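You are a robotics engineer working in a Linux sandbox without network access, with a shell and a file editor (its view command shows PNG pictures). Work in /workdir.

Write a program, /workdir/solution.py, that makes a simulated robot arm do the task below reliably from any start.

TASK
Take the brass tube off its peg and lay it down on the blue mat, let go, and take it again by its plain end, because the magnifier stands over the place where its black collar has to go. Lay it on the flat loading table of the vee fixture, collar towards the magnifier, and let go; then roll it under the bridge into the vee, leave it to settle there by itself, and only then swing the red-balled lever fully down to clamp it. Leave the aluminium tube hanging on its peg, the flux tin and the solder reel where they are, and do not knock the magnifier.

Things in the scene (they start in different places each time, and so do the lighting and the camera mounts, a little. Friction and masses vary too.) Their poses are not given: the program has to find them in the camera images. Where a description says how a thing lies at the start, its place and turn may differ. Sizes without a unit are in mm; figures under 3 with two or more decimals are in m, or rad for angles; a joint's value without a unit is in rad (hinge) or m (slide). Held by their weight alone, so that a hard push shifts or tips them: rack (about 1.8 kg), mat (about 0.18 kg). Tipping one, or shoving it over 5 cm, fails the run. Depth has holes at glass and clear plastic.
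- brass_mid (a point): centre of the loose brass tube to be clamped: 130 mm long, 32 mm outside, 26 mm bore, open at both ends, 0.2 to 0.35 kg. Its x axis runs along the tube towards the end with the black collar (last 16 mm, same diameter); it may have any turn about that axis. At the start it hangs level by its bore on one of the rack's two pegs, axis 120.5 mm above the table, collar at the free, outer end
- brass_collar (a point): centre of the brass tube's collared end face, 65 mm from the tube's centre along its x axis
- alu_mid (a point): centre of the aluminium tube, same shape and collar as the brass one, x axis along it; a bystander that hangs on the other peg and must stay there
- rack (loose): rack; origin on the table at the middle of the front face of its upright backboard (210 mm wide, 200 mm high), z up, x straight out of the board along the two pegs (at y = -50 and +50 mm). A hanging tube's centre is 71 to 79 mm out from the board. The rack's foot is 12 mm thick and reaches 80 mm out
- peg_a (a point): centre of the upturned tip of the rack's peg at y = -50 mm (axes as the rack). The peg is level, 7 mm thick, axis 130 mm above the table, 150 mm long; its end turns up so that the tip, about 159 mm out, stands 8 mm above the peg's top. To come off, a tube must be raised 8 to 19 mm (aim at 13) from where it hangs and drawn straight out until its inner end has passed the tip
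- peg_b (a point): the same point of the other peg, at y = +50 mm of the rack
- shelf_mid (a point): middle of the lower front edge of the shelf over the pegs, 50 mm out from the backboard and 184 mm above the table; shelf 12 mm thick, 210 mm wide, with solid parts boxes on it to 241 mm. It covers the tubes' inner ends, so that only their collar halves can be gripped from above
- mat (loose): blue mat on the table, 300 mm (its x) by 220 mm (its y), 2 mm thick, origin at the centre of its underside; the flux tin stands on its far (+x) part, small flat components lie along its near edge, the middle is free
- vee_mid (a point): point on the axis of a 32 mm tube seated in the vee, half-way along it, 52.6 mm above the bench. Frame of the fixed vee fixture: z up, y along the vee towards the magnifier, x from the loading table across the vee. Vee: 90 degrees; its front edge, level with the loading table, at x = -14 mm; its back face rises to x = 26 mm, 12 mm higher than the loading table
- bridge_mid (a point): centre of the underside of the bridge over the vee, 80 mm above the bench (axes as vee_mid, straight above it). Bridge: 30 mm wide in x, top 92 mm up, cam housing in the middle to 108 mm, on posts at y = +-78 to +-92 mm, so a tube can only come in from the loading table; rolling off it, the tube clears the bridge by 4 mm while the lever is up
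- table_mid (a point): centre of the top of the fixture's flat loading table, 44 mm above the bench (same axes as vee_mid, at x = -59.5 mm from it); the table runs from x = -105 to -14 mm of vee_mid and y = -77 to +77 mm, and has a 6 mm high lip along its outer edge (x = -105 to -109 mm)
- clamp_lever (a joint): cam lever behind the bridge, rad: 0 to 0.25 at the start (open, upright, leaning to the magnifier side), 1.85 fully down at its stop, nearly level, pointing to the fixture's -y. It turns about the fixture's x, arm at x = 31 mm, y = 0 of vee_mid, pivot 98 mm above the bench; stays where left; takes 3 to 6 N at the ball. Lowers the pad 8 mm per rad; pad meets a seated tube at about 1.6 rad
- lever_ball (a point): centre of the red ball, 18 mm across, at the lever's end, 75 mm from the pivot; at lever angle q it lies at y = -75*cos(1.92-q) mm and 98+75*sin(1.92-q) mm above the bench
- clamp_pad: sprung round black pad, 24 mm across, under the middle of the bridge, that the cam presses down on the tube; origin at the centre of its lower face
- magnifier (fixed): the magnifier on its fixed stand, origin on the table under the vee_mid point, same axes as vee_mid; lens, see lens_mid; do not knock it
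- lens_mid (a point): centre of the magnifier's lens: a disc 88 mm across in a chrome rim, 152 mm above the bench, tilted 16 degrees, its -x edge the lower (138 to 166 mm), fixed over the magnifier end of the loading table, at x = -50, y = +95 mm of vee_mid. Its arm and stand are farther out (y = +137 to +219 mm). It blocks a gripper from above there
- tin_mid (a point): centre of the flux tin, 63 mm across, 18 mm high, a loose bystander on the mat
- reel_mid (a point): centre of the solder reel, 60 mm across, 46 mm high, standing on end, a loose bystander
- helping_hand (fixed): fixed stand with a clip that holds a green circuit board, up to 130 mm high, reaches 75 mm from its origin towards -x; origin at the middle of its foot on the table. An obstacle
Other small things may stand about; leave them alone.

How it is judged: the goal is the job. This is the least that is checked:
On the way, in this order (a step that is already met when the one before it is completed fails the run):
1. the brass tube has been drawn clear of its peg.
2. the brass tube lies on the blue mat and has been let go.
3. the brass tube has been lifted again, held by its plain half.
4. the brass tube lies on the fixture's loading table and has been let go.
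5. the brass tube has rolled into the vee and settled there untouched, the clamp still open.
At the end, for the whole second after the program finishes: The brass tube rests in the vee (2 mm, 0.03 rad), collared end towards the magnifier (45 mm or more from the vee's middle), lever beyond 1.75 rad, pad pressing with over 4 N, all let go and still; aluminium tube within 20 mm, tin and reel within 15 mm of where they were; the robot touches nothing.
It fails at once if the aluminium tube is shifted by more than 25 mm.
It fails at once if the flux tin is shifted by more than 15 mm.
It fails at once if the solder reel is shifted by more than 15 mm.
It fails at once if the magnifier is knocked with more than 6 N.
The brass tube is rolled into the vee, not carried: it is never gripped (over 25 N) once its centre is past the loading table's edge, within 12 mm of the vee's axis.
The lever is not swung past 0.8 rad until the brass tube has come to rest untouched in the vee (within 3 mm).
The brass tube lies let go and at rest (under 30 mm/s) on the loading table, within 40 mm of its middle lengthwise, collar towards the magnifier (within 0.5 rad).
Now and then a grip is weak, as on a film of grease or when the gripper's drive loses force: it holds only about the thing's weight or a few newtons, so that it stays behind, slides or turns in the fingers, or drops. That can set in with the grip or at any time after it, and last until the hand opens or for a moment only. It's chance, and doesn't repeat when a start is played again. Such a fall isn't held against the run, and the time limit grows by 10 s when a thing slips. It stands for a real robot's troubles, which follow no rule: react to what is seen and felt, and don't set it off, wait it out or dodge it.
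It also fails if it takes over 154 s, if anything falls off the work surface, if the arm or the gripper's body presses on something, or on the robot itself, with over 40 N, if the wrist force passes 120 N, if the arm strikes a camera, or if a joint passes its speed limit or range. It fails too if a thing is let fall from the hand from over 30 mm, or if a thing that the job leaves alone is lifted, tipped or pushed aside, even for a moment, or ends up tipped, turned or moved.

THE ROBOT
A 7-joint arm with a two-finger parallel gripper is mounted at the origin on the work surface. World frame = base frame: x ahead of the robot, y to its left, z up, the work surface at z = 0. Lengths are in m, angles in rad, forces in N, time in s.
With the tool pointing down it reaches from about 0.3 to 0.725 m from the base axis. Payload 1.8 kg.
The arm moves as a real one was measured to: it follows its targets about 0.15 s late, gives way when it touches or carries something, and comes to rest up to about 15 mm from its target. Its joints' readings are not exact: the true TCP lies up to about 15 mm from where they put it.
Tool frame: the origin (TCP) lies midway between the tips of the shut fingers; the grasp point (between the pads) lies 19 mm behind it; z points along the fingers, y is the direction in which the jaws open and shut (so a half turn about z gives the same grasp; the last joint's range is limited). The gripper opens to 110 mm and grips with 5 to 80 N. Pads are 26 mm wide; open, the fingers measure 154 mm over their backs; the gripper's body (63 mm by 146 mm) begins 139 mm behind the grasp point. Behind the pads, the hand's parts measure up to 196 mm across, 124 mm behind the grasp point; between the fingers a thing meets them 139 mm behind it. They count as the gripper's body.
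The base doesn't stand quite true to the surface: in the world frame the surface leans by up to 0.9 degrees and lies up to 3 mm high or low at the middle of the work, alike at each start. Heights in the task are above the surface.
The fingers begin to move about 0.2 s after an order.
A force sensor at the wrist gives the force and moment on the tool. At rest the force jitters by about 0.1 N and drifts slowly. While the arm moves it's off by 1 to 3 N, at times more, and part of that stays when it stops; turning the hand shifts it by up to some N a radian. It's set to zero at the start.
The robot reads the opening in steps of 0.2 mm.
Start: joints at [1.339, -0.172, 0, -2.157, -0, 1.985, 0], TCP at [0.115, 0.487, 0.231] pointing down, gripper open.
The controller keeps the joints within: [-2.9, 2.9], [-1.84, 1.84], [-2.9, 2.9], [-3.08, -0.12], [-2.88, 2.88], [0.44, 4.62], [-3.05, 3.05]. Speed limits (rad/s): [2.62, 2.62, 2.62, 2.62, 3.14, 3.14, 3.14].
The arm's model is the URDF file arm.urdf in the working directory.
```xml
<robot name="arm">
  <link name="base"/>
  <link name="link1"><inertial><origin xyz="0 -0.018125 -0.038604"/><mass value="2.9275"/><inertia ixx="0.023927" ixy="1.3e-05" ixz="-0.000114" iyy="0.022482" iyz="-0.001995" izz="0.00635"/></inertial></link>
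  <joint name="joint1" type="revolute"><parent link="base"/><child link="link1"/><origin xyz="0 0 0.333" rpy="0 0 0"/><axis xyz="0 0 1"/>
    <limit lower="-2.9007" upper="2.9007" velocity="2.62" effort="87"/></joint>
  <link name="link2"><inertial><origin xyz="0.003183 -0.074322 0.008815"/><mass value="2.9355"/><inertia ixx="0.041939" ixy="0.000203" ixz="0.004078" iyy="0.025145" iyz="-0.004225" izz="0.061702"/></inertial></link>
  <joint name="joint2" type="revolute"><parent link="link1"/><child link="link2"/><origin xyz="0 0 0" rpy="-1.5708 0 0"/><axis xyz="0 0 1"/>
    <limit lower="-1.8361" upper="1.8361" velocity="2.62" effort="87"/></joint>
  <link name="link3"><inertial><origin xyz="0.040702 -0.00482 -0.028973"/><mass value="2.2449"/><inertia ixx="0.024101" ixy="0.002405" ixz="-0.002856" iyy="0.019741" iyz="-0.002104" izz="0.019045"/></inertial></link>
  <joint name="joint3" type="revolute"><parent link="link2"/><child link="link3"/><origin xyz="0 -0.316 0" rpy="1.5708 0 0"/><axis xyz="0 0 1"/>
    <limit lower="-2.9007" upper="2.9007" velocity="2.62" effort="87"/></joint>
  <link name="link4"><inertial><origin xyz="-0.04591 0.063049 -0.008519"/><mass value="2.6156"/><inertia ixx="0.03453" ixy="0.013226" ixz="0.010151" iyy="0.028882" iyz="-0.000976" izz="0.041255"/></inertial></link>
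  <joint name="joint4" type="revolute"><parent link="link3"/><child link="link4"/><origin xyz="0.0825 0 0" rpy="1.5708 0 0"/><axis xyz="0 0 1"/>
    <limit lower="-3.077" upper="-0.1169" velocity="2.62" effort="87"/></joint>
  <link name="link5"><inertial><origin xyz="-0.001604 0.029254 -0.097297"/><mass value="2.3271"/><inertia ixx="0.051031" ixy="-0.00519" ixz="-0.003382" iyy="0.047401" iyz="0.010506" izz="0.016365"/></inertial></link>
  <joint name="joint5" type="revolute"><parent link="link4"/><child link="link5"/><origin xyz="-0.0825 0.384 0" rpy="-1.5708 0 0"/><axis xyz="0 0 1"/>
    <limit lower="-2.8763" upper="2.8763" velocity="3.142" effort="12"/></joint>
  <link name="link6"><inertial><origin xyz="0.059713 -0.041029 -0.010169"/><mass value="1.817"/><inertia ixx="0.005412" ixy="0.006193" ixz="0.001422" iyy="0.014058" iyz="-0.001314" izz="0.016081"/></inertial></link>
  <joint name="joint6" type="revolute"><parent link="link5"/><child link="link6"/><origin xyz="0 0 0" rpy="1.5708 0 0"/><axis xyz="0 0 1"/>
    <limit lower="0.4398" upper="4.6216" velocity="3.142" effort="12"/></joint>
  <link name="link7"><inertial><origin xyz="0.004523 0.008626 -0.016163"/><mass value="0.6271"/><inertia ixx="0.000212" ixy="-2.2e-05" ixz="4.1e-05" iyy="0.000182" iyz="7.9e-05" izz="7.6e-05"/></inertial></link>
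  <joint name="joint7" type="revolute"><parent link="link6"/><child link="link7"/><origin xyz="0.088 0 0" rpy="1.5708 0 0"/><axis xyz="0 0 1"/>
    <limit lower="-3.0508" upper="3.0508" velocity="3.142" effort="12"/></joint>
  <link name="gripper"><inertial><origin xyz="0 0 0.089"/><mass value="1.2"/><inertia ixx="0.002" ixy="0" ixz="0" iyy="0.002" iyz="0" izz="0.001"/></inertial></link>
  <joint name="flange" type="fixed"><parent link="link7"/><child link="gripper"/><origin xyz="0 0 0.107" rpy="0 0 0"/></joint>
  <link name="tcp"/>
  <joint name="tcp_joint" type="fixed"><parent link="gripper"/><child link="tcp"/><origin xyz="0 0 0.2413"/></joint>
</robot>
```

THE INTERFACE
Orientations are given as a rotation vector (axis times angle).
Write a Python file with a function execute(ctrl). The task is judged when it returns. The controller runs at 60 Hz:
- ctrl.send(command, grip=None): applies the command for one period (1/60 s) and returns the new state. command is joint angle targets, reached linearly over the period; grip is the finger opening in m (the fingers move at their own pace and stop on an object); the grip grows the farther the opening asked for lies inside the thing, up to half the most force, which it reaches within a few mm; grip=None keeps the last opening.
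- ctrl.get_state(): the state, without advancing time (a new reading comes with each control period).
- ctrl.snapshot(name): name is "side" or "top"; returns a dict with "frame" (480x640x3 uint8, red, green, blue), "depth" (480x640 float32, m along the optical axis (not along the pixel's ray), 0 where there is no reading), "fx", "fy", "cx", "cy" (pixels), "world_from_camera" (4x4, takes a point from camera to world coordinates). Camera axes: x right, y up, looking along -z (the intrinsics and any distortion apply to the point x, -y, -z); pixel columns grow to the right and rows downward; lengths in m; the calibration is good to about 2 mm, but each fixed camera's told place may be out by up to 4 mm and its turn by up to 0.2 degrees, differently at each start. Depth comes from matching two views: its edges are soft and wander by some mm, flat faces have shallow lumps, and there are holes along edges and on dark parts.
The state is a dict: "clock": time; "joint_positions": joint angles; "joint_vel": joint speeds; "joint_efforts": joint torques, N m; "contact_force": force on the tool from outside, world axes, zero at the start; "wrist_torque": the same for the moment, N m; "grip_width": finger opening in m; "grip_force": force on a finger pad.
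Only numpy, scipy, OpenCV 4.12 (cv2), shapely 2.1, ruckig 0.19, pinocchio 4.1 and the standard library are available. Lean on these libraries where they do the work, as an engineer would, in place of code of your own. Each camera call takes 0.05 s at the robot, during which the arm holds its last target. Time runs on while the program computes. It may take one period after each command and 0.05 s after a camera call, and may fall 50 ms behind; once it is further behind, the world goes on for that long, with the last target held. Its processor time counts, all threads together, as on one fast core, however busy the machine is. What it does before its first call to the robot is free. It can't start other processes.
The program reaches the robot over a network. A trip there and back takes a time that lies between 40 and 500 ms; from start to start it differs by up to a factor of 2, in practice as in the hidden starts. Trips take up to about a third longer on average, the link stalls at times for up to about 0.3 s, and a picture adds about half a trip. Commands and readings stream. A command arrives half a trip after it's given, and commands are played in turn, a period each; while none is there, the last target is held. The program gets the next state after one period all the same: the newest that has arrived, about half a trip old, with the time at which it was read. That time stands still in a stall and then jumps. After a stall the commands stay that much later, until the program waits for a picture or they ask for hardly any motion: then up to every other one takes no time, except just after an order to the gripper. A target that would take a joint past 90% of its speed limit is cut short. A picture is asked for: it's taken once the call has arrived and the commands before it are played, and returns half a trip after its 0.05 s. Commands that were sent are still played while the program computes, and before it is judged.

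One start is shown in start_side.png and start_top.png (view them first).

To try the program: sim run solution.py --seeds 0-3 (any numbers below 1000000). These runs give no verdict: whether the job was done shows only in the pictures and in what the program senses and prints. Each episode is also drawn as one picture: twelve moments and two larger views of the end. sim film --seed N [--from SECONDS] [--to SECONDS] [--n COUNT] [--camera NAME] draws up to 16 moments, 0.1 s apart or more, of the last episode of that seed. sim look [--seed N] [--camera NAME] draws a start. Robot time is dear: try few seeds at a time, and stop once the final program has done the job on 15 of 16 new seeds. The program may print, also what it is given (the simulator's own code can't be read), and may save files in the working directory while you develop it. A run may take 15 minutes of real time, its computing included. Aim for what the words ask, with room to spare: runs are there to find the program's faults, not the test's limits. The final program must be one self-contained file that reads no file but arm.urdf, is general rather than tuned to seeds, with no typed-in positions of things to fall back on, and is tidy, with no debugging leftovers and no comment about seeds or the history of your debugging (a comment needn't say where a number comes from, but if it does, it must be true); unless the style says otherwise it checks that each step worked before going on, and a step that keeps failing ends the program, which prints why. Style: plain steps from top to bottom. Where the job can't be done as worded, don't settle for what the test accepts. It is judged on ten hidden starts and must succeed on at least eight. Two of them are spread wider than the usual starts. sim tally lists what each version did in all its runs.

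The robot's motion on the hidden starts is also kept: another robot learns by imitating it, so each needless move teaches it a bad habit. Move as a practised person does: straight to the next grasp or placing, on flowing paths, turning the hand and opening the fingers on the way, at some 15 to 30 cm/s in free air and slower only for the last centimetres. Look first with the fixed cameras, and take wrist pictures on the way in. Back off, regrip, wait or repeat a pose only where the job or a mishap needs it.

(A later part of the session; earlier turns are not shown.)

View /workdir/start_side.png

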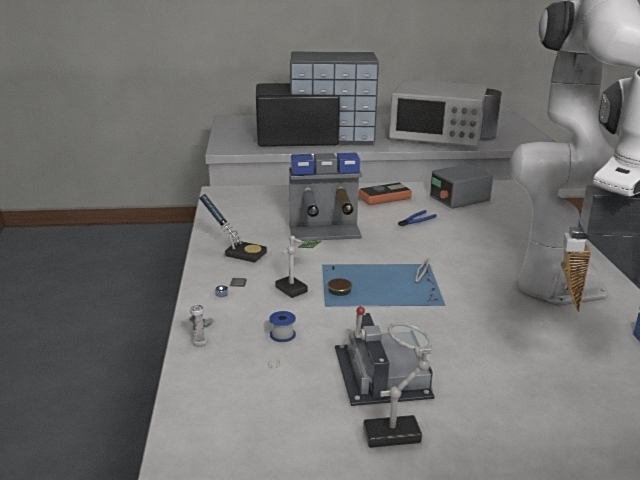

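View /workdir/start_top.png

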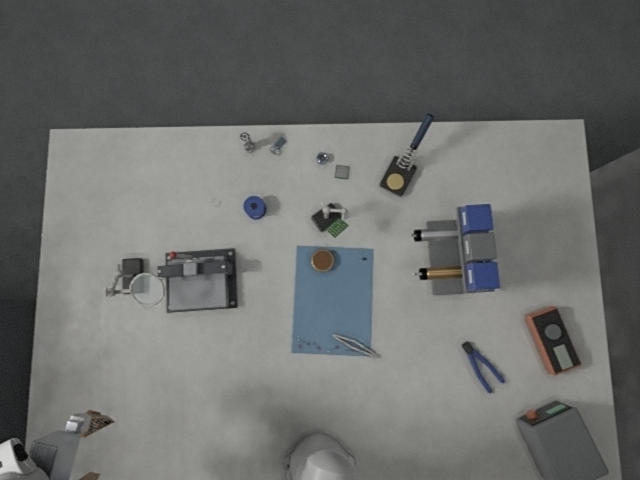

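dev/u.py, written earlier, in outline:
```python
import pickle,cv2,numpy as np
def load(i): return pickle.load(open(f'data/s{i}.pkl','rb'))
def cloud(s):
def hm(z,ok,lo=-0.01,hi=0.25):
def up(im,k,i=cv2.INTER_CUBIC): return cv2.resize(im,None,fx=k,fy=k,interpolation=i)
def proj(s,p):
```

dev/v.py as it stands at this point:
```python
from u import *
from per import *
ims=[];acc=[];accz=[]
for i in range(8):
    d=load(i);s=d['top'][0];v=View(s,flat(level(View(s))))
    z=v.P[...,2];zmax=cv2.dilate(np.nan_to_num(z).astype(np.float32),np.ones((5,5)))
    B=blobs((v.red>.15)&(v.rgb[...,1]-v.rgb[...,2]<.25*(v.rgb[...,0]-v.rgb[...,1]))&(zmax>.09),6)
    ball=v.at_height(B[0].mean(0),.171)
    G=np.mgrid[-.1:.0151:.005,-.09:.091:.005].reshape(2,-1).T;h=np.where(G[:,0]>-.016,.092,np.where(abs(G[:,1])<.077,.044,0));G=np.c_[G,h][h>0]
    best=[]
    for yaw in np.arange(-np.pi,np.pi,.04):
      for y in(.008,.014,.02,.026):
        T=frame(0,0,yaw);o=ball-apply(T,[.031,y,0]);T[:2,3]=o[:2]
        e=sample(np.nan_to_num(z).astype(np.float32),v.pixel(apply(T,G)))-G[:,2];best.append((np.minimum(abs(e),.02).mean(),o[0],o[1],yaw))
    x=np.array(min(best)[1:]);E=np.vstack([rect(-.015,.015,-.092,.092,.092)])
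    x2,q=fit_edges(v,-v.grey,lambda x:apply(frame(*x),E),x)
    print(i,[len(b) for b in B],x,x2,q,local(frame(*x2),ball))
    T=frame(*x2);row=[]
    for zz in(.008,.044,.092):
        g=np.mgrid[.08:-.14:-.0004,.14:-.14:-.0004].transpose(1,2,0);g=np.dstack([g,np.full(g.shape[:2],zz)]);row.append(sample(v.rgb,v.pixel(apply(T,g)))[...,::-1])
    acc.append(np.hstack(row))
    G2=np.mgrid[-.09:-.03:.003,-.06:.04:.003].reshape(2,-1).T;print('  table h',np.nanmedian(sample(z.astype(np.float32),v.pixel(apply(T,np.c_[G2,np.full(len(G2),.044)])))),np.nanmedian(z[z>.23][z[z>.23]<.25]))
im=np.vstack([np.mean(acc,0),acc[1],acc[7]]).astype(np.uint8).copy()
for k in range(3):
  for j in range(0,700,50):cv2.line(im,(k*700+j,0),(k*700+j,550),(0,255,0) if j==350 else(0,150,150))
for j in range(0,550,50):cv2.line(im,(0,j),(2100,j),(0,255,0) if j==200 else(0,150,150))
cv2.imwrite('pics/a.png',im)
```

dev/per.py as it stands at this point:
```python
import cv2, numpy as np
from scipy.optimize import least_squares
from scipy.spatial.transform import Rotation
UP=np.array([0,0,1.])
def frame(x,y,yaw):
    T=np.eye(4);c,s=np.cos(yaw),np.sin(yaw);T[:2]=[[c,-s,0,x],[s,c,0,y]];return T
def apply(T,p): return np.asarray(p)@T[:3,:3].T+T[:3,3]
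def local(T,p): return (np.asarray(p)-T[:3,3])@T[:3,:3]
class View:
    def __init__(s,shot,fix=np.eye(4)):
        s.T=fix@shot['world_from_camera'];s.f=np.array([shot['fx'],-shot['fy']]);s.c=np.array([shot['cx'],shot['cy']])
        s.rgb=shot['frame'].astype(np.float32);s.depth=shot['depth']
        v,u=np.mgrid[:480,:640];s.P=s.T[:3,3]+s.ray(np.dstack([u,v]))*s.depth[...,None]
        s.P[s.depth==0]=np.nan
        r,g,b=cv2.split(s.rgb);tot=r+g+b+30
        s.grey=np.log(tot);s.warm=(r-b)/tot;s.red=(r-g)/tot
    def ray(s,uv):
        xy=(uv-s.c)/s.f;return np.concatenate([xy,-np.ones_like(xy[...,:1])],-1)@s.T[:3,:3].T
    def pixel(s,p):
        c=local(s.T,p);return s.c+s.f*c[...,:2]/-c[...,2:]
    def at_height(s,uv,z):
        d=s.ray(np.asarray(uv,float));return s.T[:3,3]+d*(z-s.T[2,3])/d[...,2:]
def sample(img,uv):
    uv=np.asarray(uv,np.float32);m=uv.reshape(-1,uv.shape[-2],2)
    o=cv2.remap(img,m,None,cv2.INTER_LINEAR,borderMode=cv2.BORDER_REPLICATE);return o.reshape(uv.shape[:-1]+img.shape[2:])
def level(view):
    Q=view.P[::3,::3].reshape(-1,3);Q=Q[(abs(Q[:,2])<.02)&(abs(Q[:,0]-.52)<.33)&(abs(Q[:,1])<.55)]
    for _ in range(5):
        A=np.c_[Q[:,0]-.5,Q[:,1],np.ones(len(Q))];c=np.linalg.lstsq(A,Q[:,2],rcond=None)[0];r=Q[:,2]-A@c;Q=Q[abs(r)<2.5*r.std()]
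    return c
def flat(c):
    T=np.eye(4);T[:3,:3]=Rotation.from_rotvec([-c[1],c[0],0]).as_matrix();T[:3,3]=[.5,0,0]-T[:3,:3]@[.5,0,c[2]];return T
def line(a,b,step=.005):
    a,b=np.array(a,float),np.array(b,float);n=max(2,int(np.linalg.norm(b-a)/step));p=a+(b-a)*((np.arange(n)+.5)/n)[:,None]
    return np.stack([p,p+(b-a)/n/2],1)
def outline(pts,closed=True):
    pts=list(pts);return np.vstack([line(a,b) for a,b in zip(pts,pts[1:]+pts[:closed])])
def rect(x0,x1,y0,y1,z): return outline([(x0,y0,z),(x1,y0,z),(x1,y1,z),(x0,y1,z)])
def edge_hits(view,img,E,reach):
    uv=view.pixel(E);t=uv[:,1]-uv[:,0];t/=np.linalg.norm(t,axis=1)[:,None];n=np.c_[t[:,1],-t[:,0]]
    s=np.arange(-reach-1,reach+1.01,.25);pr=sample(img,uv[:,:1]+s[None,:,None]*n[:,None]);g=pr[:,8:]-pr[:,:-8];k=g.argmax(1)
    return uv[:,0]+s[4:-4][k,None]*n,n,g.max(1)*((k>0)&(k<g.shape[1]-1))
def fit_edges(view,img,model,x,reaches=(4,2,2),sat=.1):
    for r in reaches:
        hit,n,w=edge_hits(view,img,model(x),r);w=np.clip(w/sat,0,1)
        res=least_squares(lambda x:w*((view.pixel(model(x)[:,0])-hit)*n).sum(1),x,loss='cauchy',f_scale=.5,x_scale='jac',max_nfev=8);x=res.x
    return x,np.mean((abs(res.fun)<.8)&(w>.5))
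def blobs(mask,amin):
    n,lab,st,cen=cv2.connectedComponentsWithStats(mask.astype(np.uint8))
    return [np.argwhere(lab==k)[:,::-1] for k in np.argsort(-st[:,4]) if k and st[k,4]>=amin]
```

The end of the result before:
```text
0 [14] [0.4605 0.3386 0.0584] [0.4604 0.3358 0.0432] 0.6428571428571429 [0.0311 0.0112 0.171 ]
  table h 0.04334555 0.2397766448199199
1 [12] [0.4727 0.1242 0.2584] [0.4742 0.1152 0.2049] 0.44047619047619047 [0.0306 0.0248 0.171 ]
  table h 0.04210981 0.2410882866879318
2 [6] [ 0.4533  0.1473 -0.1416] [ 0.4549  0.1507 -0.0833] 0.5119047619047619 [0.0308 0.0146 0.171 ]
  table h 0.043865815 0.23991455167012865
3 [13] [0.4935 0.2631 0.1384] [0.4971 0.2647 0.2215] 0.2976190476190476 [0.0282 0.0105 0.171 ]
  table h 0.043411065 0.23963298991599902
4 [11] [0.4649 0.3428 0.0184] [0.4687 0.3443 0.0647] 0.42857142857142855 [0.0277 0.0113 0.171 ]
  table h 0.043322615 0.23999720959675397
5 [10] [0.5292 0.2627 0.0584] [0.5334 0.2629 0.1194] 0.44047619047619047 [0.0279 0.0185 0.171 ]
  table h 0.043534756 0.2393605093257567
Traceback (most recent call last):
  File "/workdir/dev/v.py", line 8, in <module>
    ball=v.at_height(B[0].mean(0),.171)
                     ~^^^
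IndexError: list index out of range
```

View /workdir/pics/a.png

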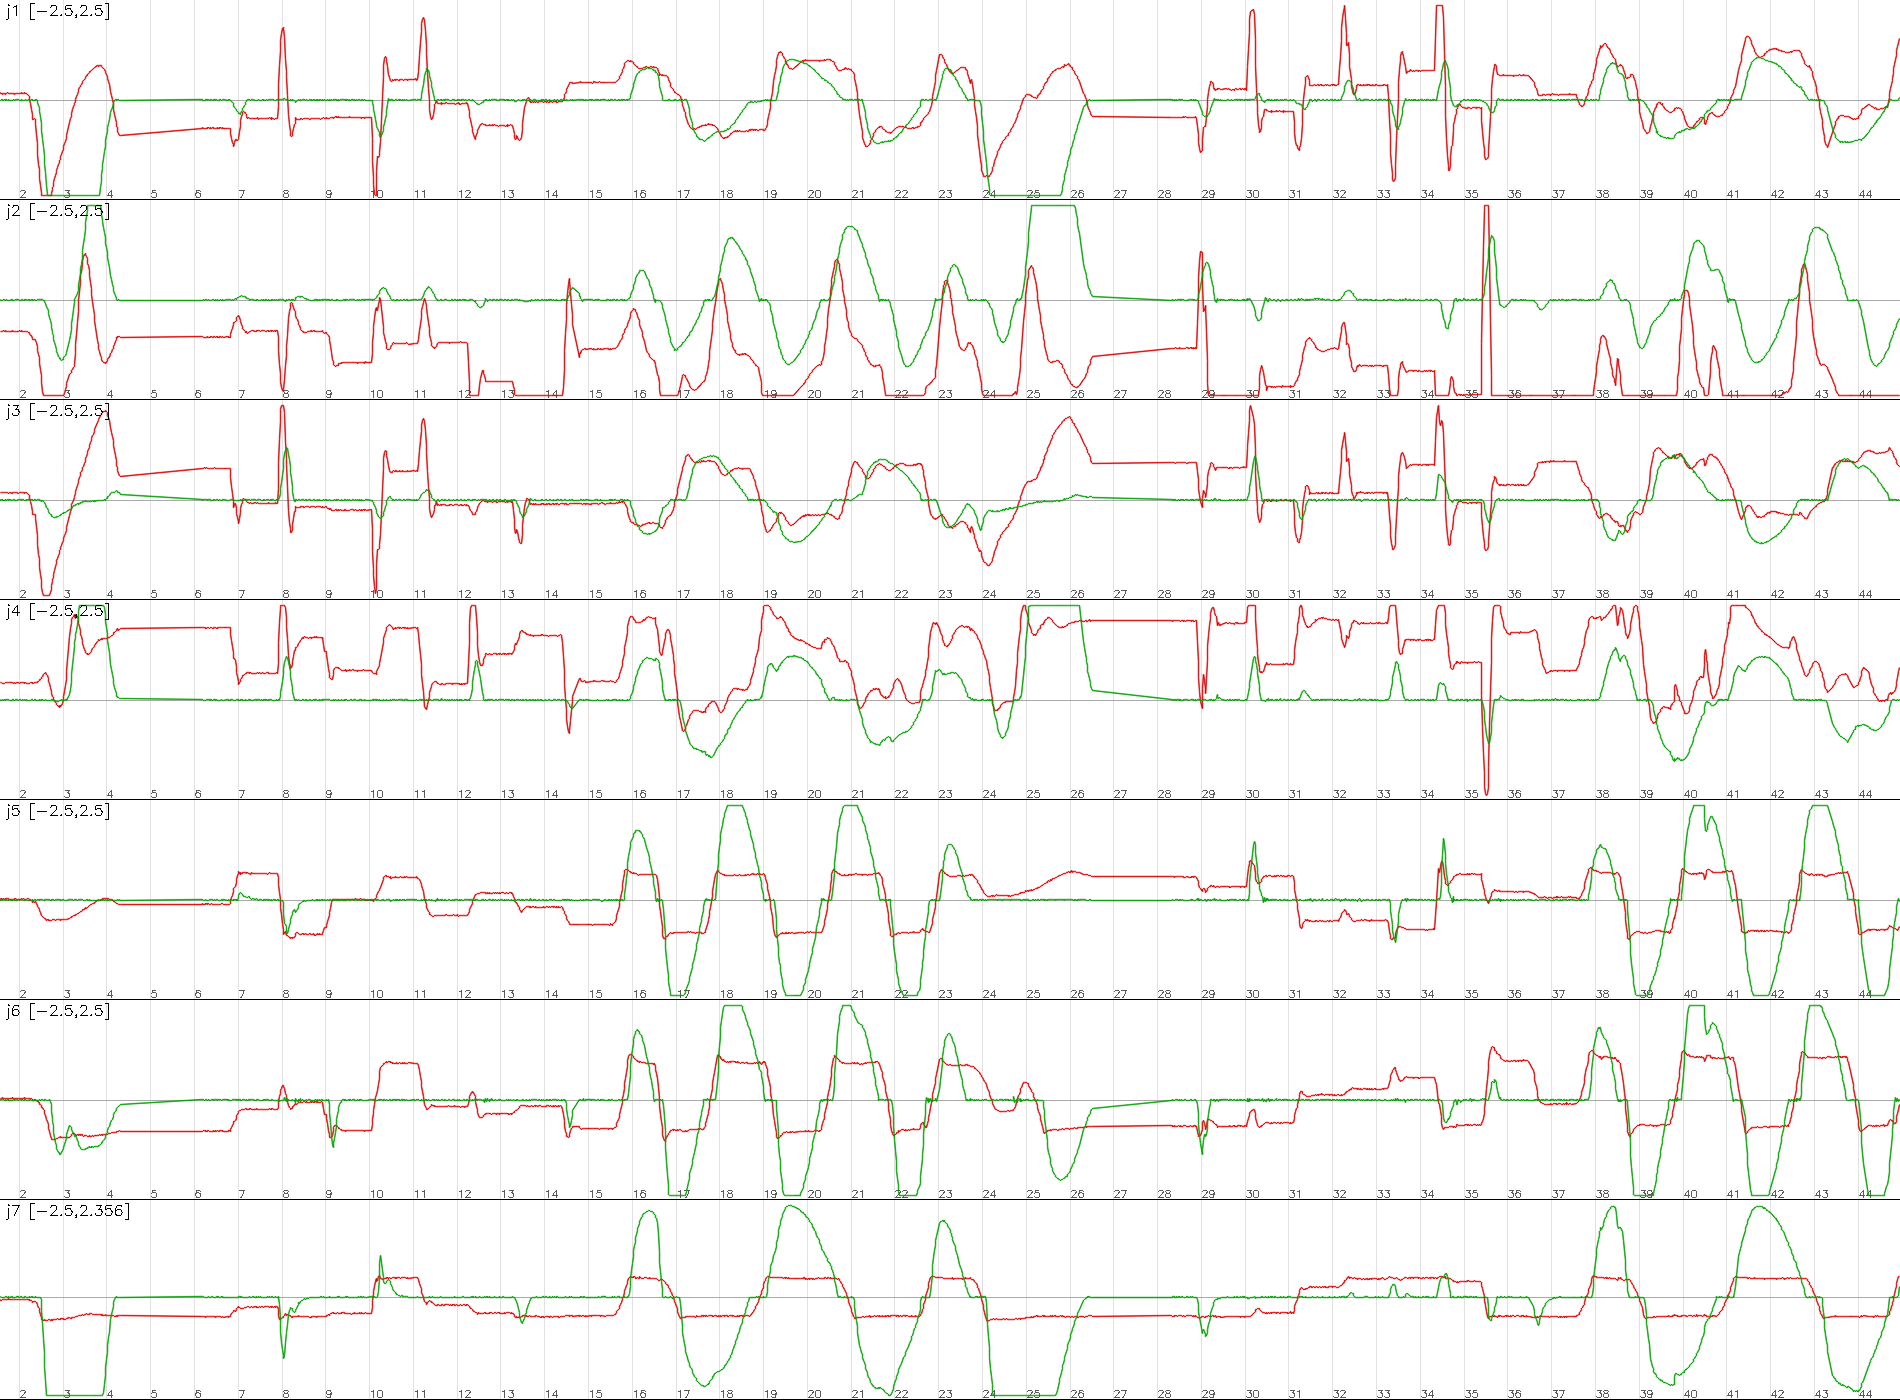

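```bash
cd /workdir; sed -i 's/v.red>.15/v.red>.09/; s/<.25\*(v.rgb/<.35*(v.rgb/; s/E=np.vstack(\[rect(-.015,.015,-.092,.092,.092)\])/E=outline([(.015,.092,.092),(-.015,.092,.092),(-.015,-.092,.092),(.015,-.092,.092)],False)/' dev/v.py; python dev/v.py
```

View /workdir/pics/a.png

```text
0 [43] [0.4611 0.3358 0.0584] [0.4601 0.3357 0.0449] 0.7708333333333334 [0.0318 0.0145 0.171 ]
  table h 0.0434033 0.2397766448199199
1 [37] [0.4733 0.1212 0.1784] [0.4744 0.1151 0.2046] 0.7708333333333334 [0.0317 0.0254 0.171 ]
  table h 0.04213388 0.2410882866879318
2 [29] [ 0.4552  0.1479 -0.1016] [ 0.4549  0.1521 -0.0834] 0.5833333333333334 [0.032  0.0152 0.171 ]
  table h 0.043891095 0.23991455167012865
3 [31] [0.4942 0.2639 0.1784] [0.4898 0.2638 0.1309] 0.3333333333333333 [0.0347 0.015  0.171 ]
  table h 0.04350196 0.23963298991599902
4 [31] [ 0.4648  0.3401 -0.0216] [0.4645 0.3438 0.0125] 0.4791666666666667 [0.032  0.0153 0.171 ]
  table h 0.043429464 0.23999720959675397
5 [28] [0.5297 0.2626 0.0984] [0.5309 0.2631 0.0613] 0.6875 [0.029  0.0207 0.171 ]
  table h 0.04354184 0.2393605093257567
6 [30] [0.4976 0.2181 0.0984] [0.4969 0.2207 0.1069] 0.7708333333333334 [0.0317 0.0231 0.171 ]
  table h 0.043569557 0.24031768332770576
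7 [42] [ 0.5939  0.2124 -0.1816] [ 0.5926  0.212  -0.1615] 0.5208333333333334 [0.0327 0.026  0.171 ]
  table h 0.043723095 0.23948829005614902
```

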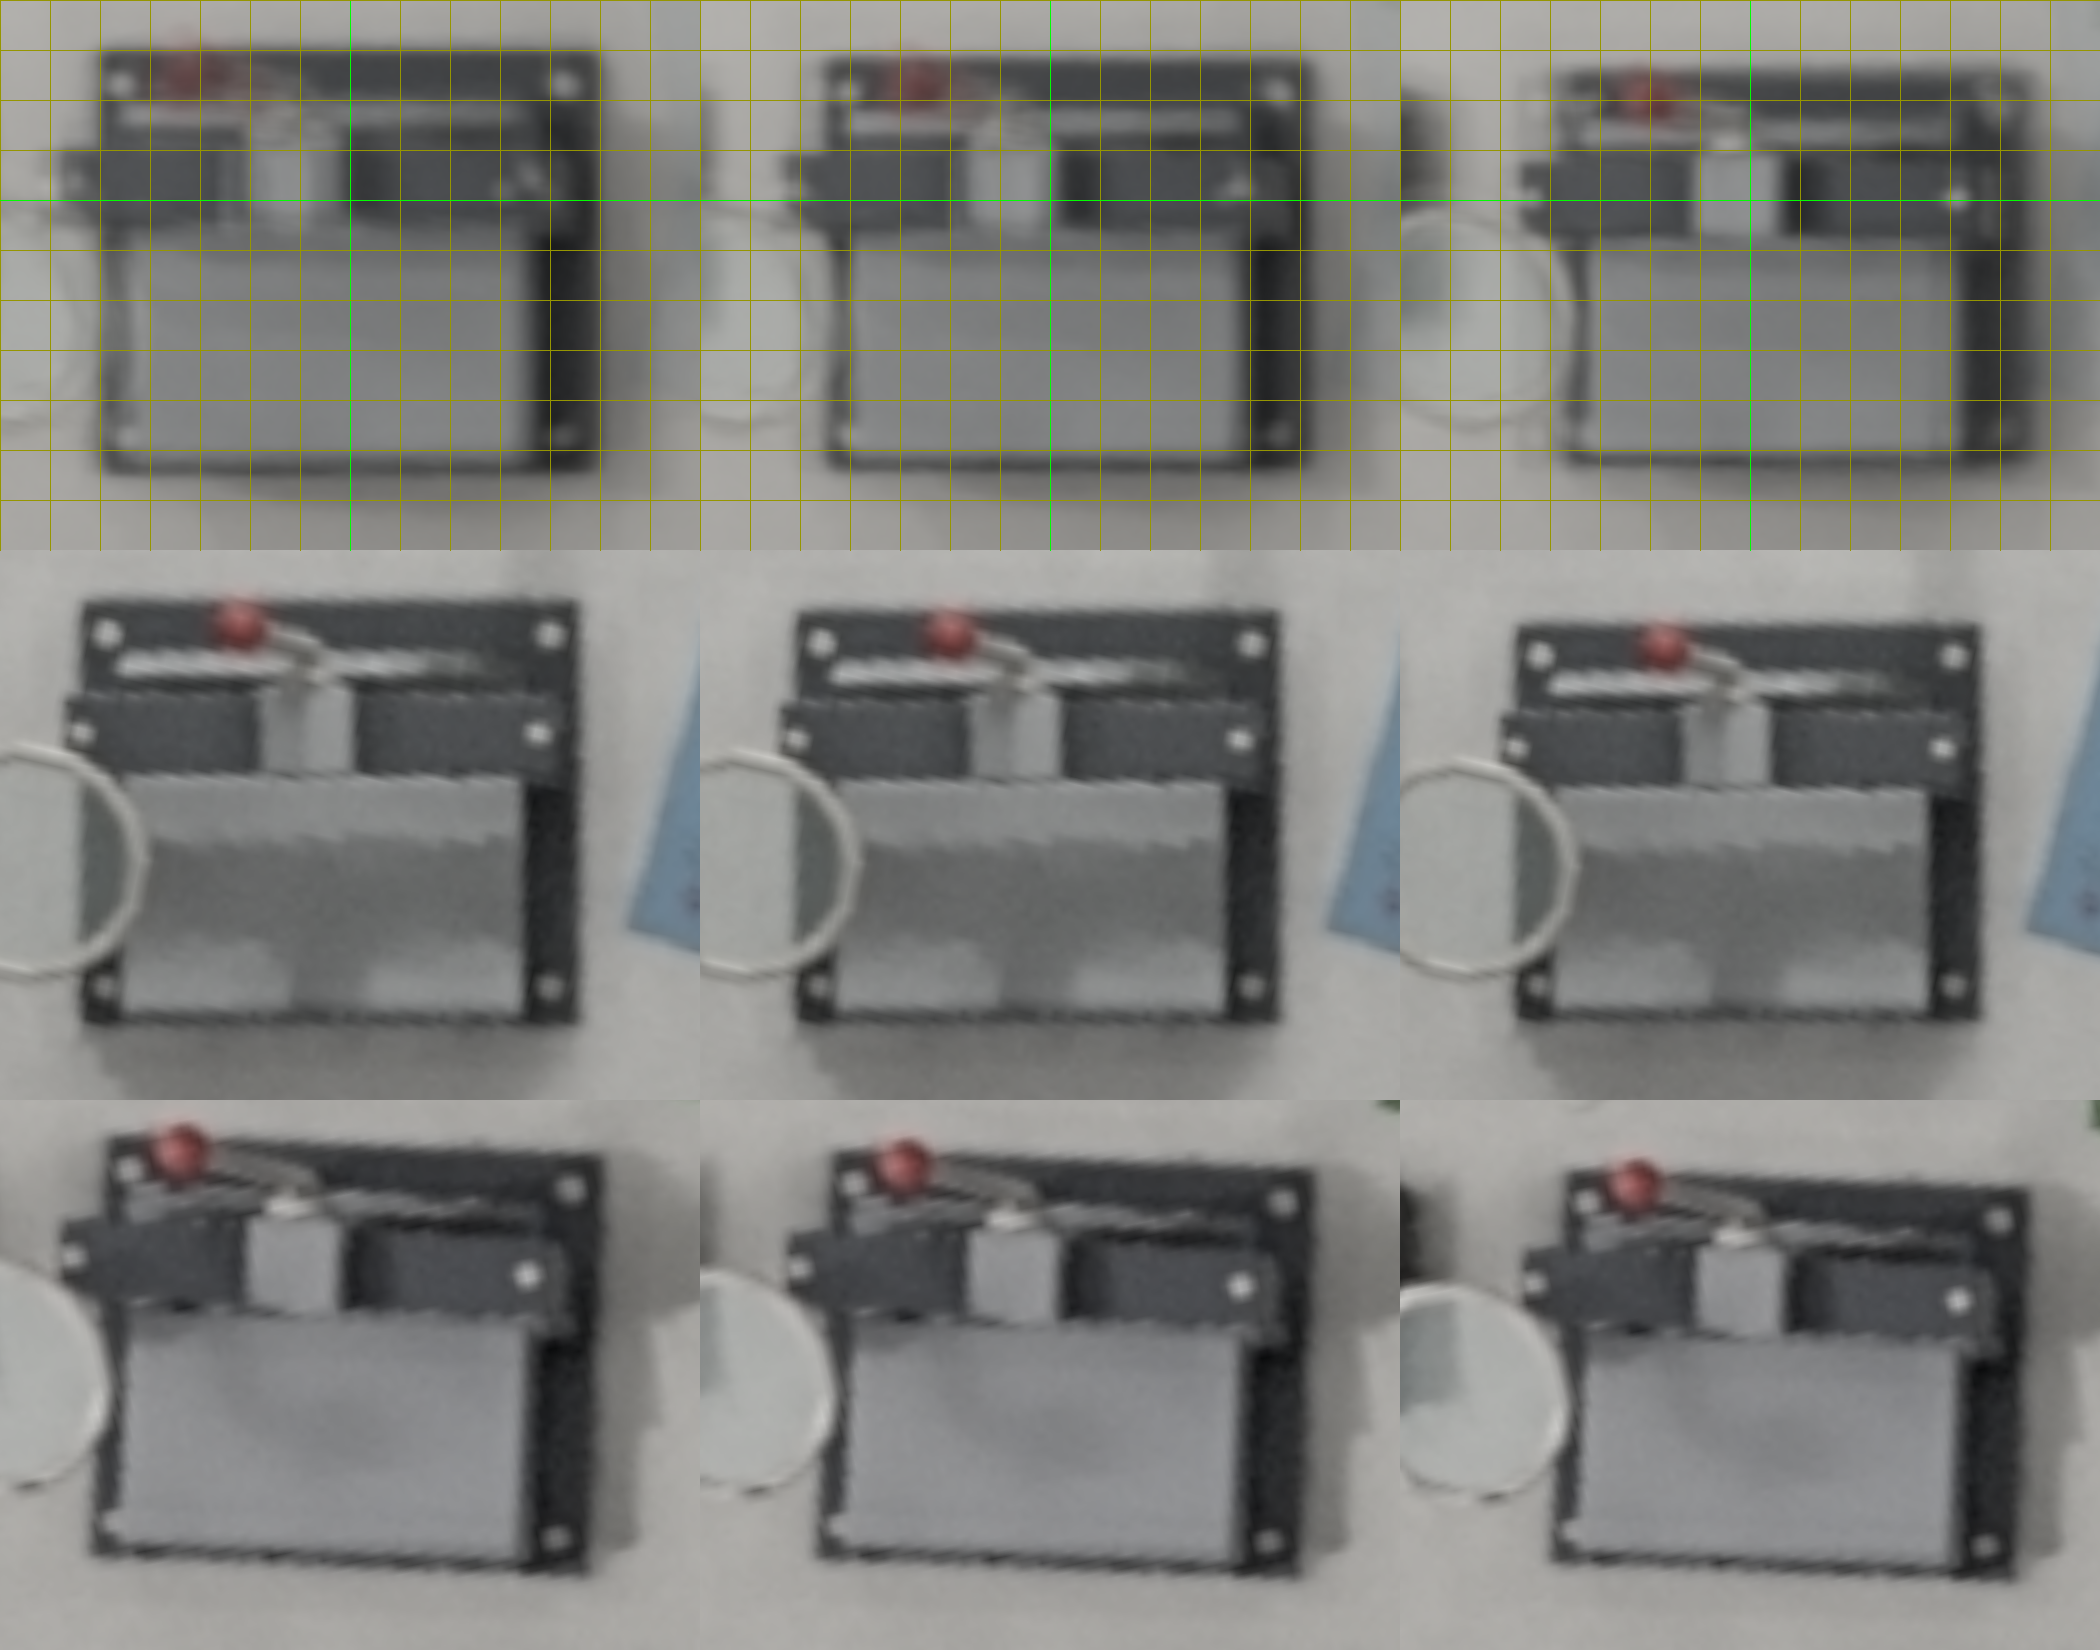

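```bash
cd /workdir; python - <<'E'
s=open('dev/per.py').read()
a=s.index('def fit_edges');b=s.index('def blobs')
s=s[:a]+'''def fit_edges(view,parts,x,reaches=(5,3,2,2)):
    x=np.array(x,float)
    for reach in reaches:
        found=[edge_hits(view,img,model(x),reach) for img,sat,model in parts]
        hit,n=(np.vstack([f[k] for f in found]) for k in(0,1));w=np.concatenate([np.clip(f[2]/p[1],0,1) for f,p in zip(found,parts)])
        def miss(x): return ((view.pixel(np.vstack([p[2](x)[:,0] for p in parts]))-hit)*n).sum(1)
        r=miss(x);J=np.array([(miss(x+1e-4*e)-r)/1e-4 for e in np.eye(len(x))]).T
        dx=least_squares(lambda d:w*(r+J@d),0*x,lambda d:w[:,None]*J,loss='soft_l1' if reach>2 else 'cauchy',f_scale=.5,x_scale='jac',ftol=1e-4).x;x+=dx
    return x,np.mean((abs(r+J@dx)<.8)&(w>.5))
def find_ball(v):
    zmax=cv2.dilate(np.nan_to_num(v.P[...,2]).astype(np.float32),np.ones((5,5)))
    B=blobs((v.red>.09)&(v.rgb[...,1]-v.rgb[...,2]<.35*(v.rgb[...,0]-v.rgb[...,1]))&(zmax>.09),6);return B[0].mean(0)
def find_fixture(v):
    ball=v.at_height(find_ball(v),.171);z=np.nan_to_num(v.P[...,2]).astype(np.float32)
    G=np.mgrid[-.1:.0151:.005,-.09:.091:.005].reshape(2,-1).T;h=np.where(G[:,0]>-.016,.092,np.where(abs(G[:,1])<.077,.044,0));G=np.c_[G,h][h>0];best=[]
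    for yaw in np.arange(-np.pi,np.pi,.04):
      for y in(.01,.017,.024):
        T=frame(0,0,yaw);o=ball-apply(T,[.031,y,0]);T[:2,3]=o[:2]
        e=sample(z,v.pixel(apply(T,G)))-G[:,2];best.append((np.minimum(abs(e),.02).mean(),o[0],o[1],yaw))
    return np.array(min(best)[1:]),ball
def find_rack(v):
    z=v.P[...,2];B=blobs((abs(z-.24)<.012)&(v.P[...,0]>.2),300)[0];Q=v.P[B[:,1],B[:,0],:2]
    c,(a,b),ang=cv2.minAreaRect(Q.astype(np.float32));ang=np.radians(ang)+(np.pi/2 if a>b else 0)
    T=frame(*c,ang);L=local(T,v.P[abs(z-.13)<.012]);L=L[(abs(L[:,1])<.07)&(abs(L[:,0])<.14)]
    if np.median(L[:,0])<0:ang+=np.pi
    return np.r_[c,ang],sorted((a,b))
'''+s[b:]
s=s.replace('s.grey=np.log(tot)','s.grey=tot/np.median(tot[200:400,200:500])')
open('dev/per.py','w').write(s)
E
cat > dev/v.py <<'E'
from u import *
from per import *
acc=[]
for i in range(8):
    d=load(i);s=d['top'][0];v=View(s,flat(level(View(s))))
    x,ball=find_fixture(v)
    x2,q=fit_edges(v,[(-v.grey,.2,lambda x:apply(frame(*x[:3]),rect(-.11,.06,-.1,.1,.008)))],x)
    x3,q3=fit_edges(v,[(-v.grey,.2,lambda x:apply(frame(*x2),rect(-.11+x[0],.06+x[1],-.1+x[2],.1+x[3],.008)))],np.zeros(4),(2,2))
    x4,q4=fit_edges(v,[(-v.grey,.1,lambda x:apply(frame(*x2),np.vstack([line((-.015+x[0],.07,.092),(-.015+x[0],.02,.092)),line((-.015+x[0],-.02,.092),(-.015+x[0],-.07,.092)),line((.015,.092+x[1],.092),(-.015,.092+x[1],.092),.002),line((-.02,-.077+x[2],.044),(-.1,-.077+x[2],.044))])))],np.zeros(3),(2,2))
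    print(i,x2,round(q,2),local(frame(*x2),ball),x3*1e3,x4*1e3)
    x,ab=find_rack(v);print('    rack',x,ab)
    T=frame(*x);row=[]
    for zz in(.1205,.196,.241):
        g=np.mgrid[.18:-.06:-.0004,.14:-.14:-.0004].transpose(1,2,0);g=np.dstack([g,np.full(g.shape[:2],zz)]);row.append(sample(v.rgb,v.pixel(apply(T,g)))[...,::-1])
    acc.append(np.hstack(row))
im=np.vstack([np.mean(acc,0),acc[1],acc[6]]).astype(np.uint8).copy()
for k in range(3):
  for j in range(0,700,50):cv2.line(im,(k*700+j,0),(k*700+j,600),(0,255,0) if j==350 else(0,150,150))
for j in range(0,600,50):cv2.line(im,(0,j),(2100,j),(0,255,0) if j==450 else(0,150,150))
cv2.imwrite('pics/a.png',im)
E
python dev/v.py
```

View /workdir/pics/a.png

```text
Traceback (most recent call last):
  File "/workdir/dev/v.py", line 8, in <module>
    x3,q3=fit_edges(v,[(-v.grey,.2,lambda x:apply(frame(*x2),rect(-.11+x[0],.06+x[1],-.1+x[2],.1+x[3],.008)))],np.zeros(4),(2,2))
          ~~~~~~~~~^^^^^^^^^^^^^^^^^^^^^^^^^^^^^^^^^^^^^^^^^^^^^^^^^^^^^^^^^^^^^^^^^^^^^^^^^^^^^^^^^^^^^^^^^^^^^^^^^^^^^^^^^^^^^^
  File "/workdir/dev/per.py", line 49, in fit_edges
    r=miss(x);J=np.array([(miss(x+1e-4*e)-r)/1e-4 for e in np.eye(len(x))]).T
                           ~~~~^^^^^^^^^^
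  File "/workdir/dev/per.py", line 48, in miss
    def miss(x): return ((view.pixel(np.vstack([p[2](x)[:,0] for p in parts]))-hit)*n).sum(1)
                          ~~~~~~~~~~~~~~~~~~~~~~~~~~~~~~~~~~~~~~~~~~~~~~~~~~~~^~~~
ValueError: operands could not be broadcast together with shapes (148,2) (146,2)
```

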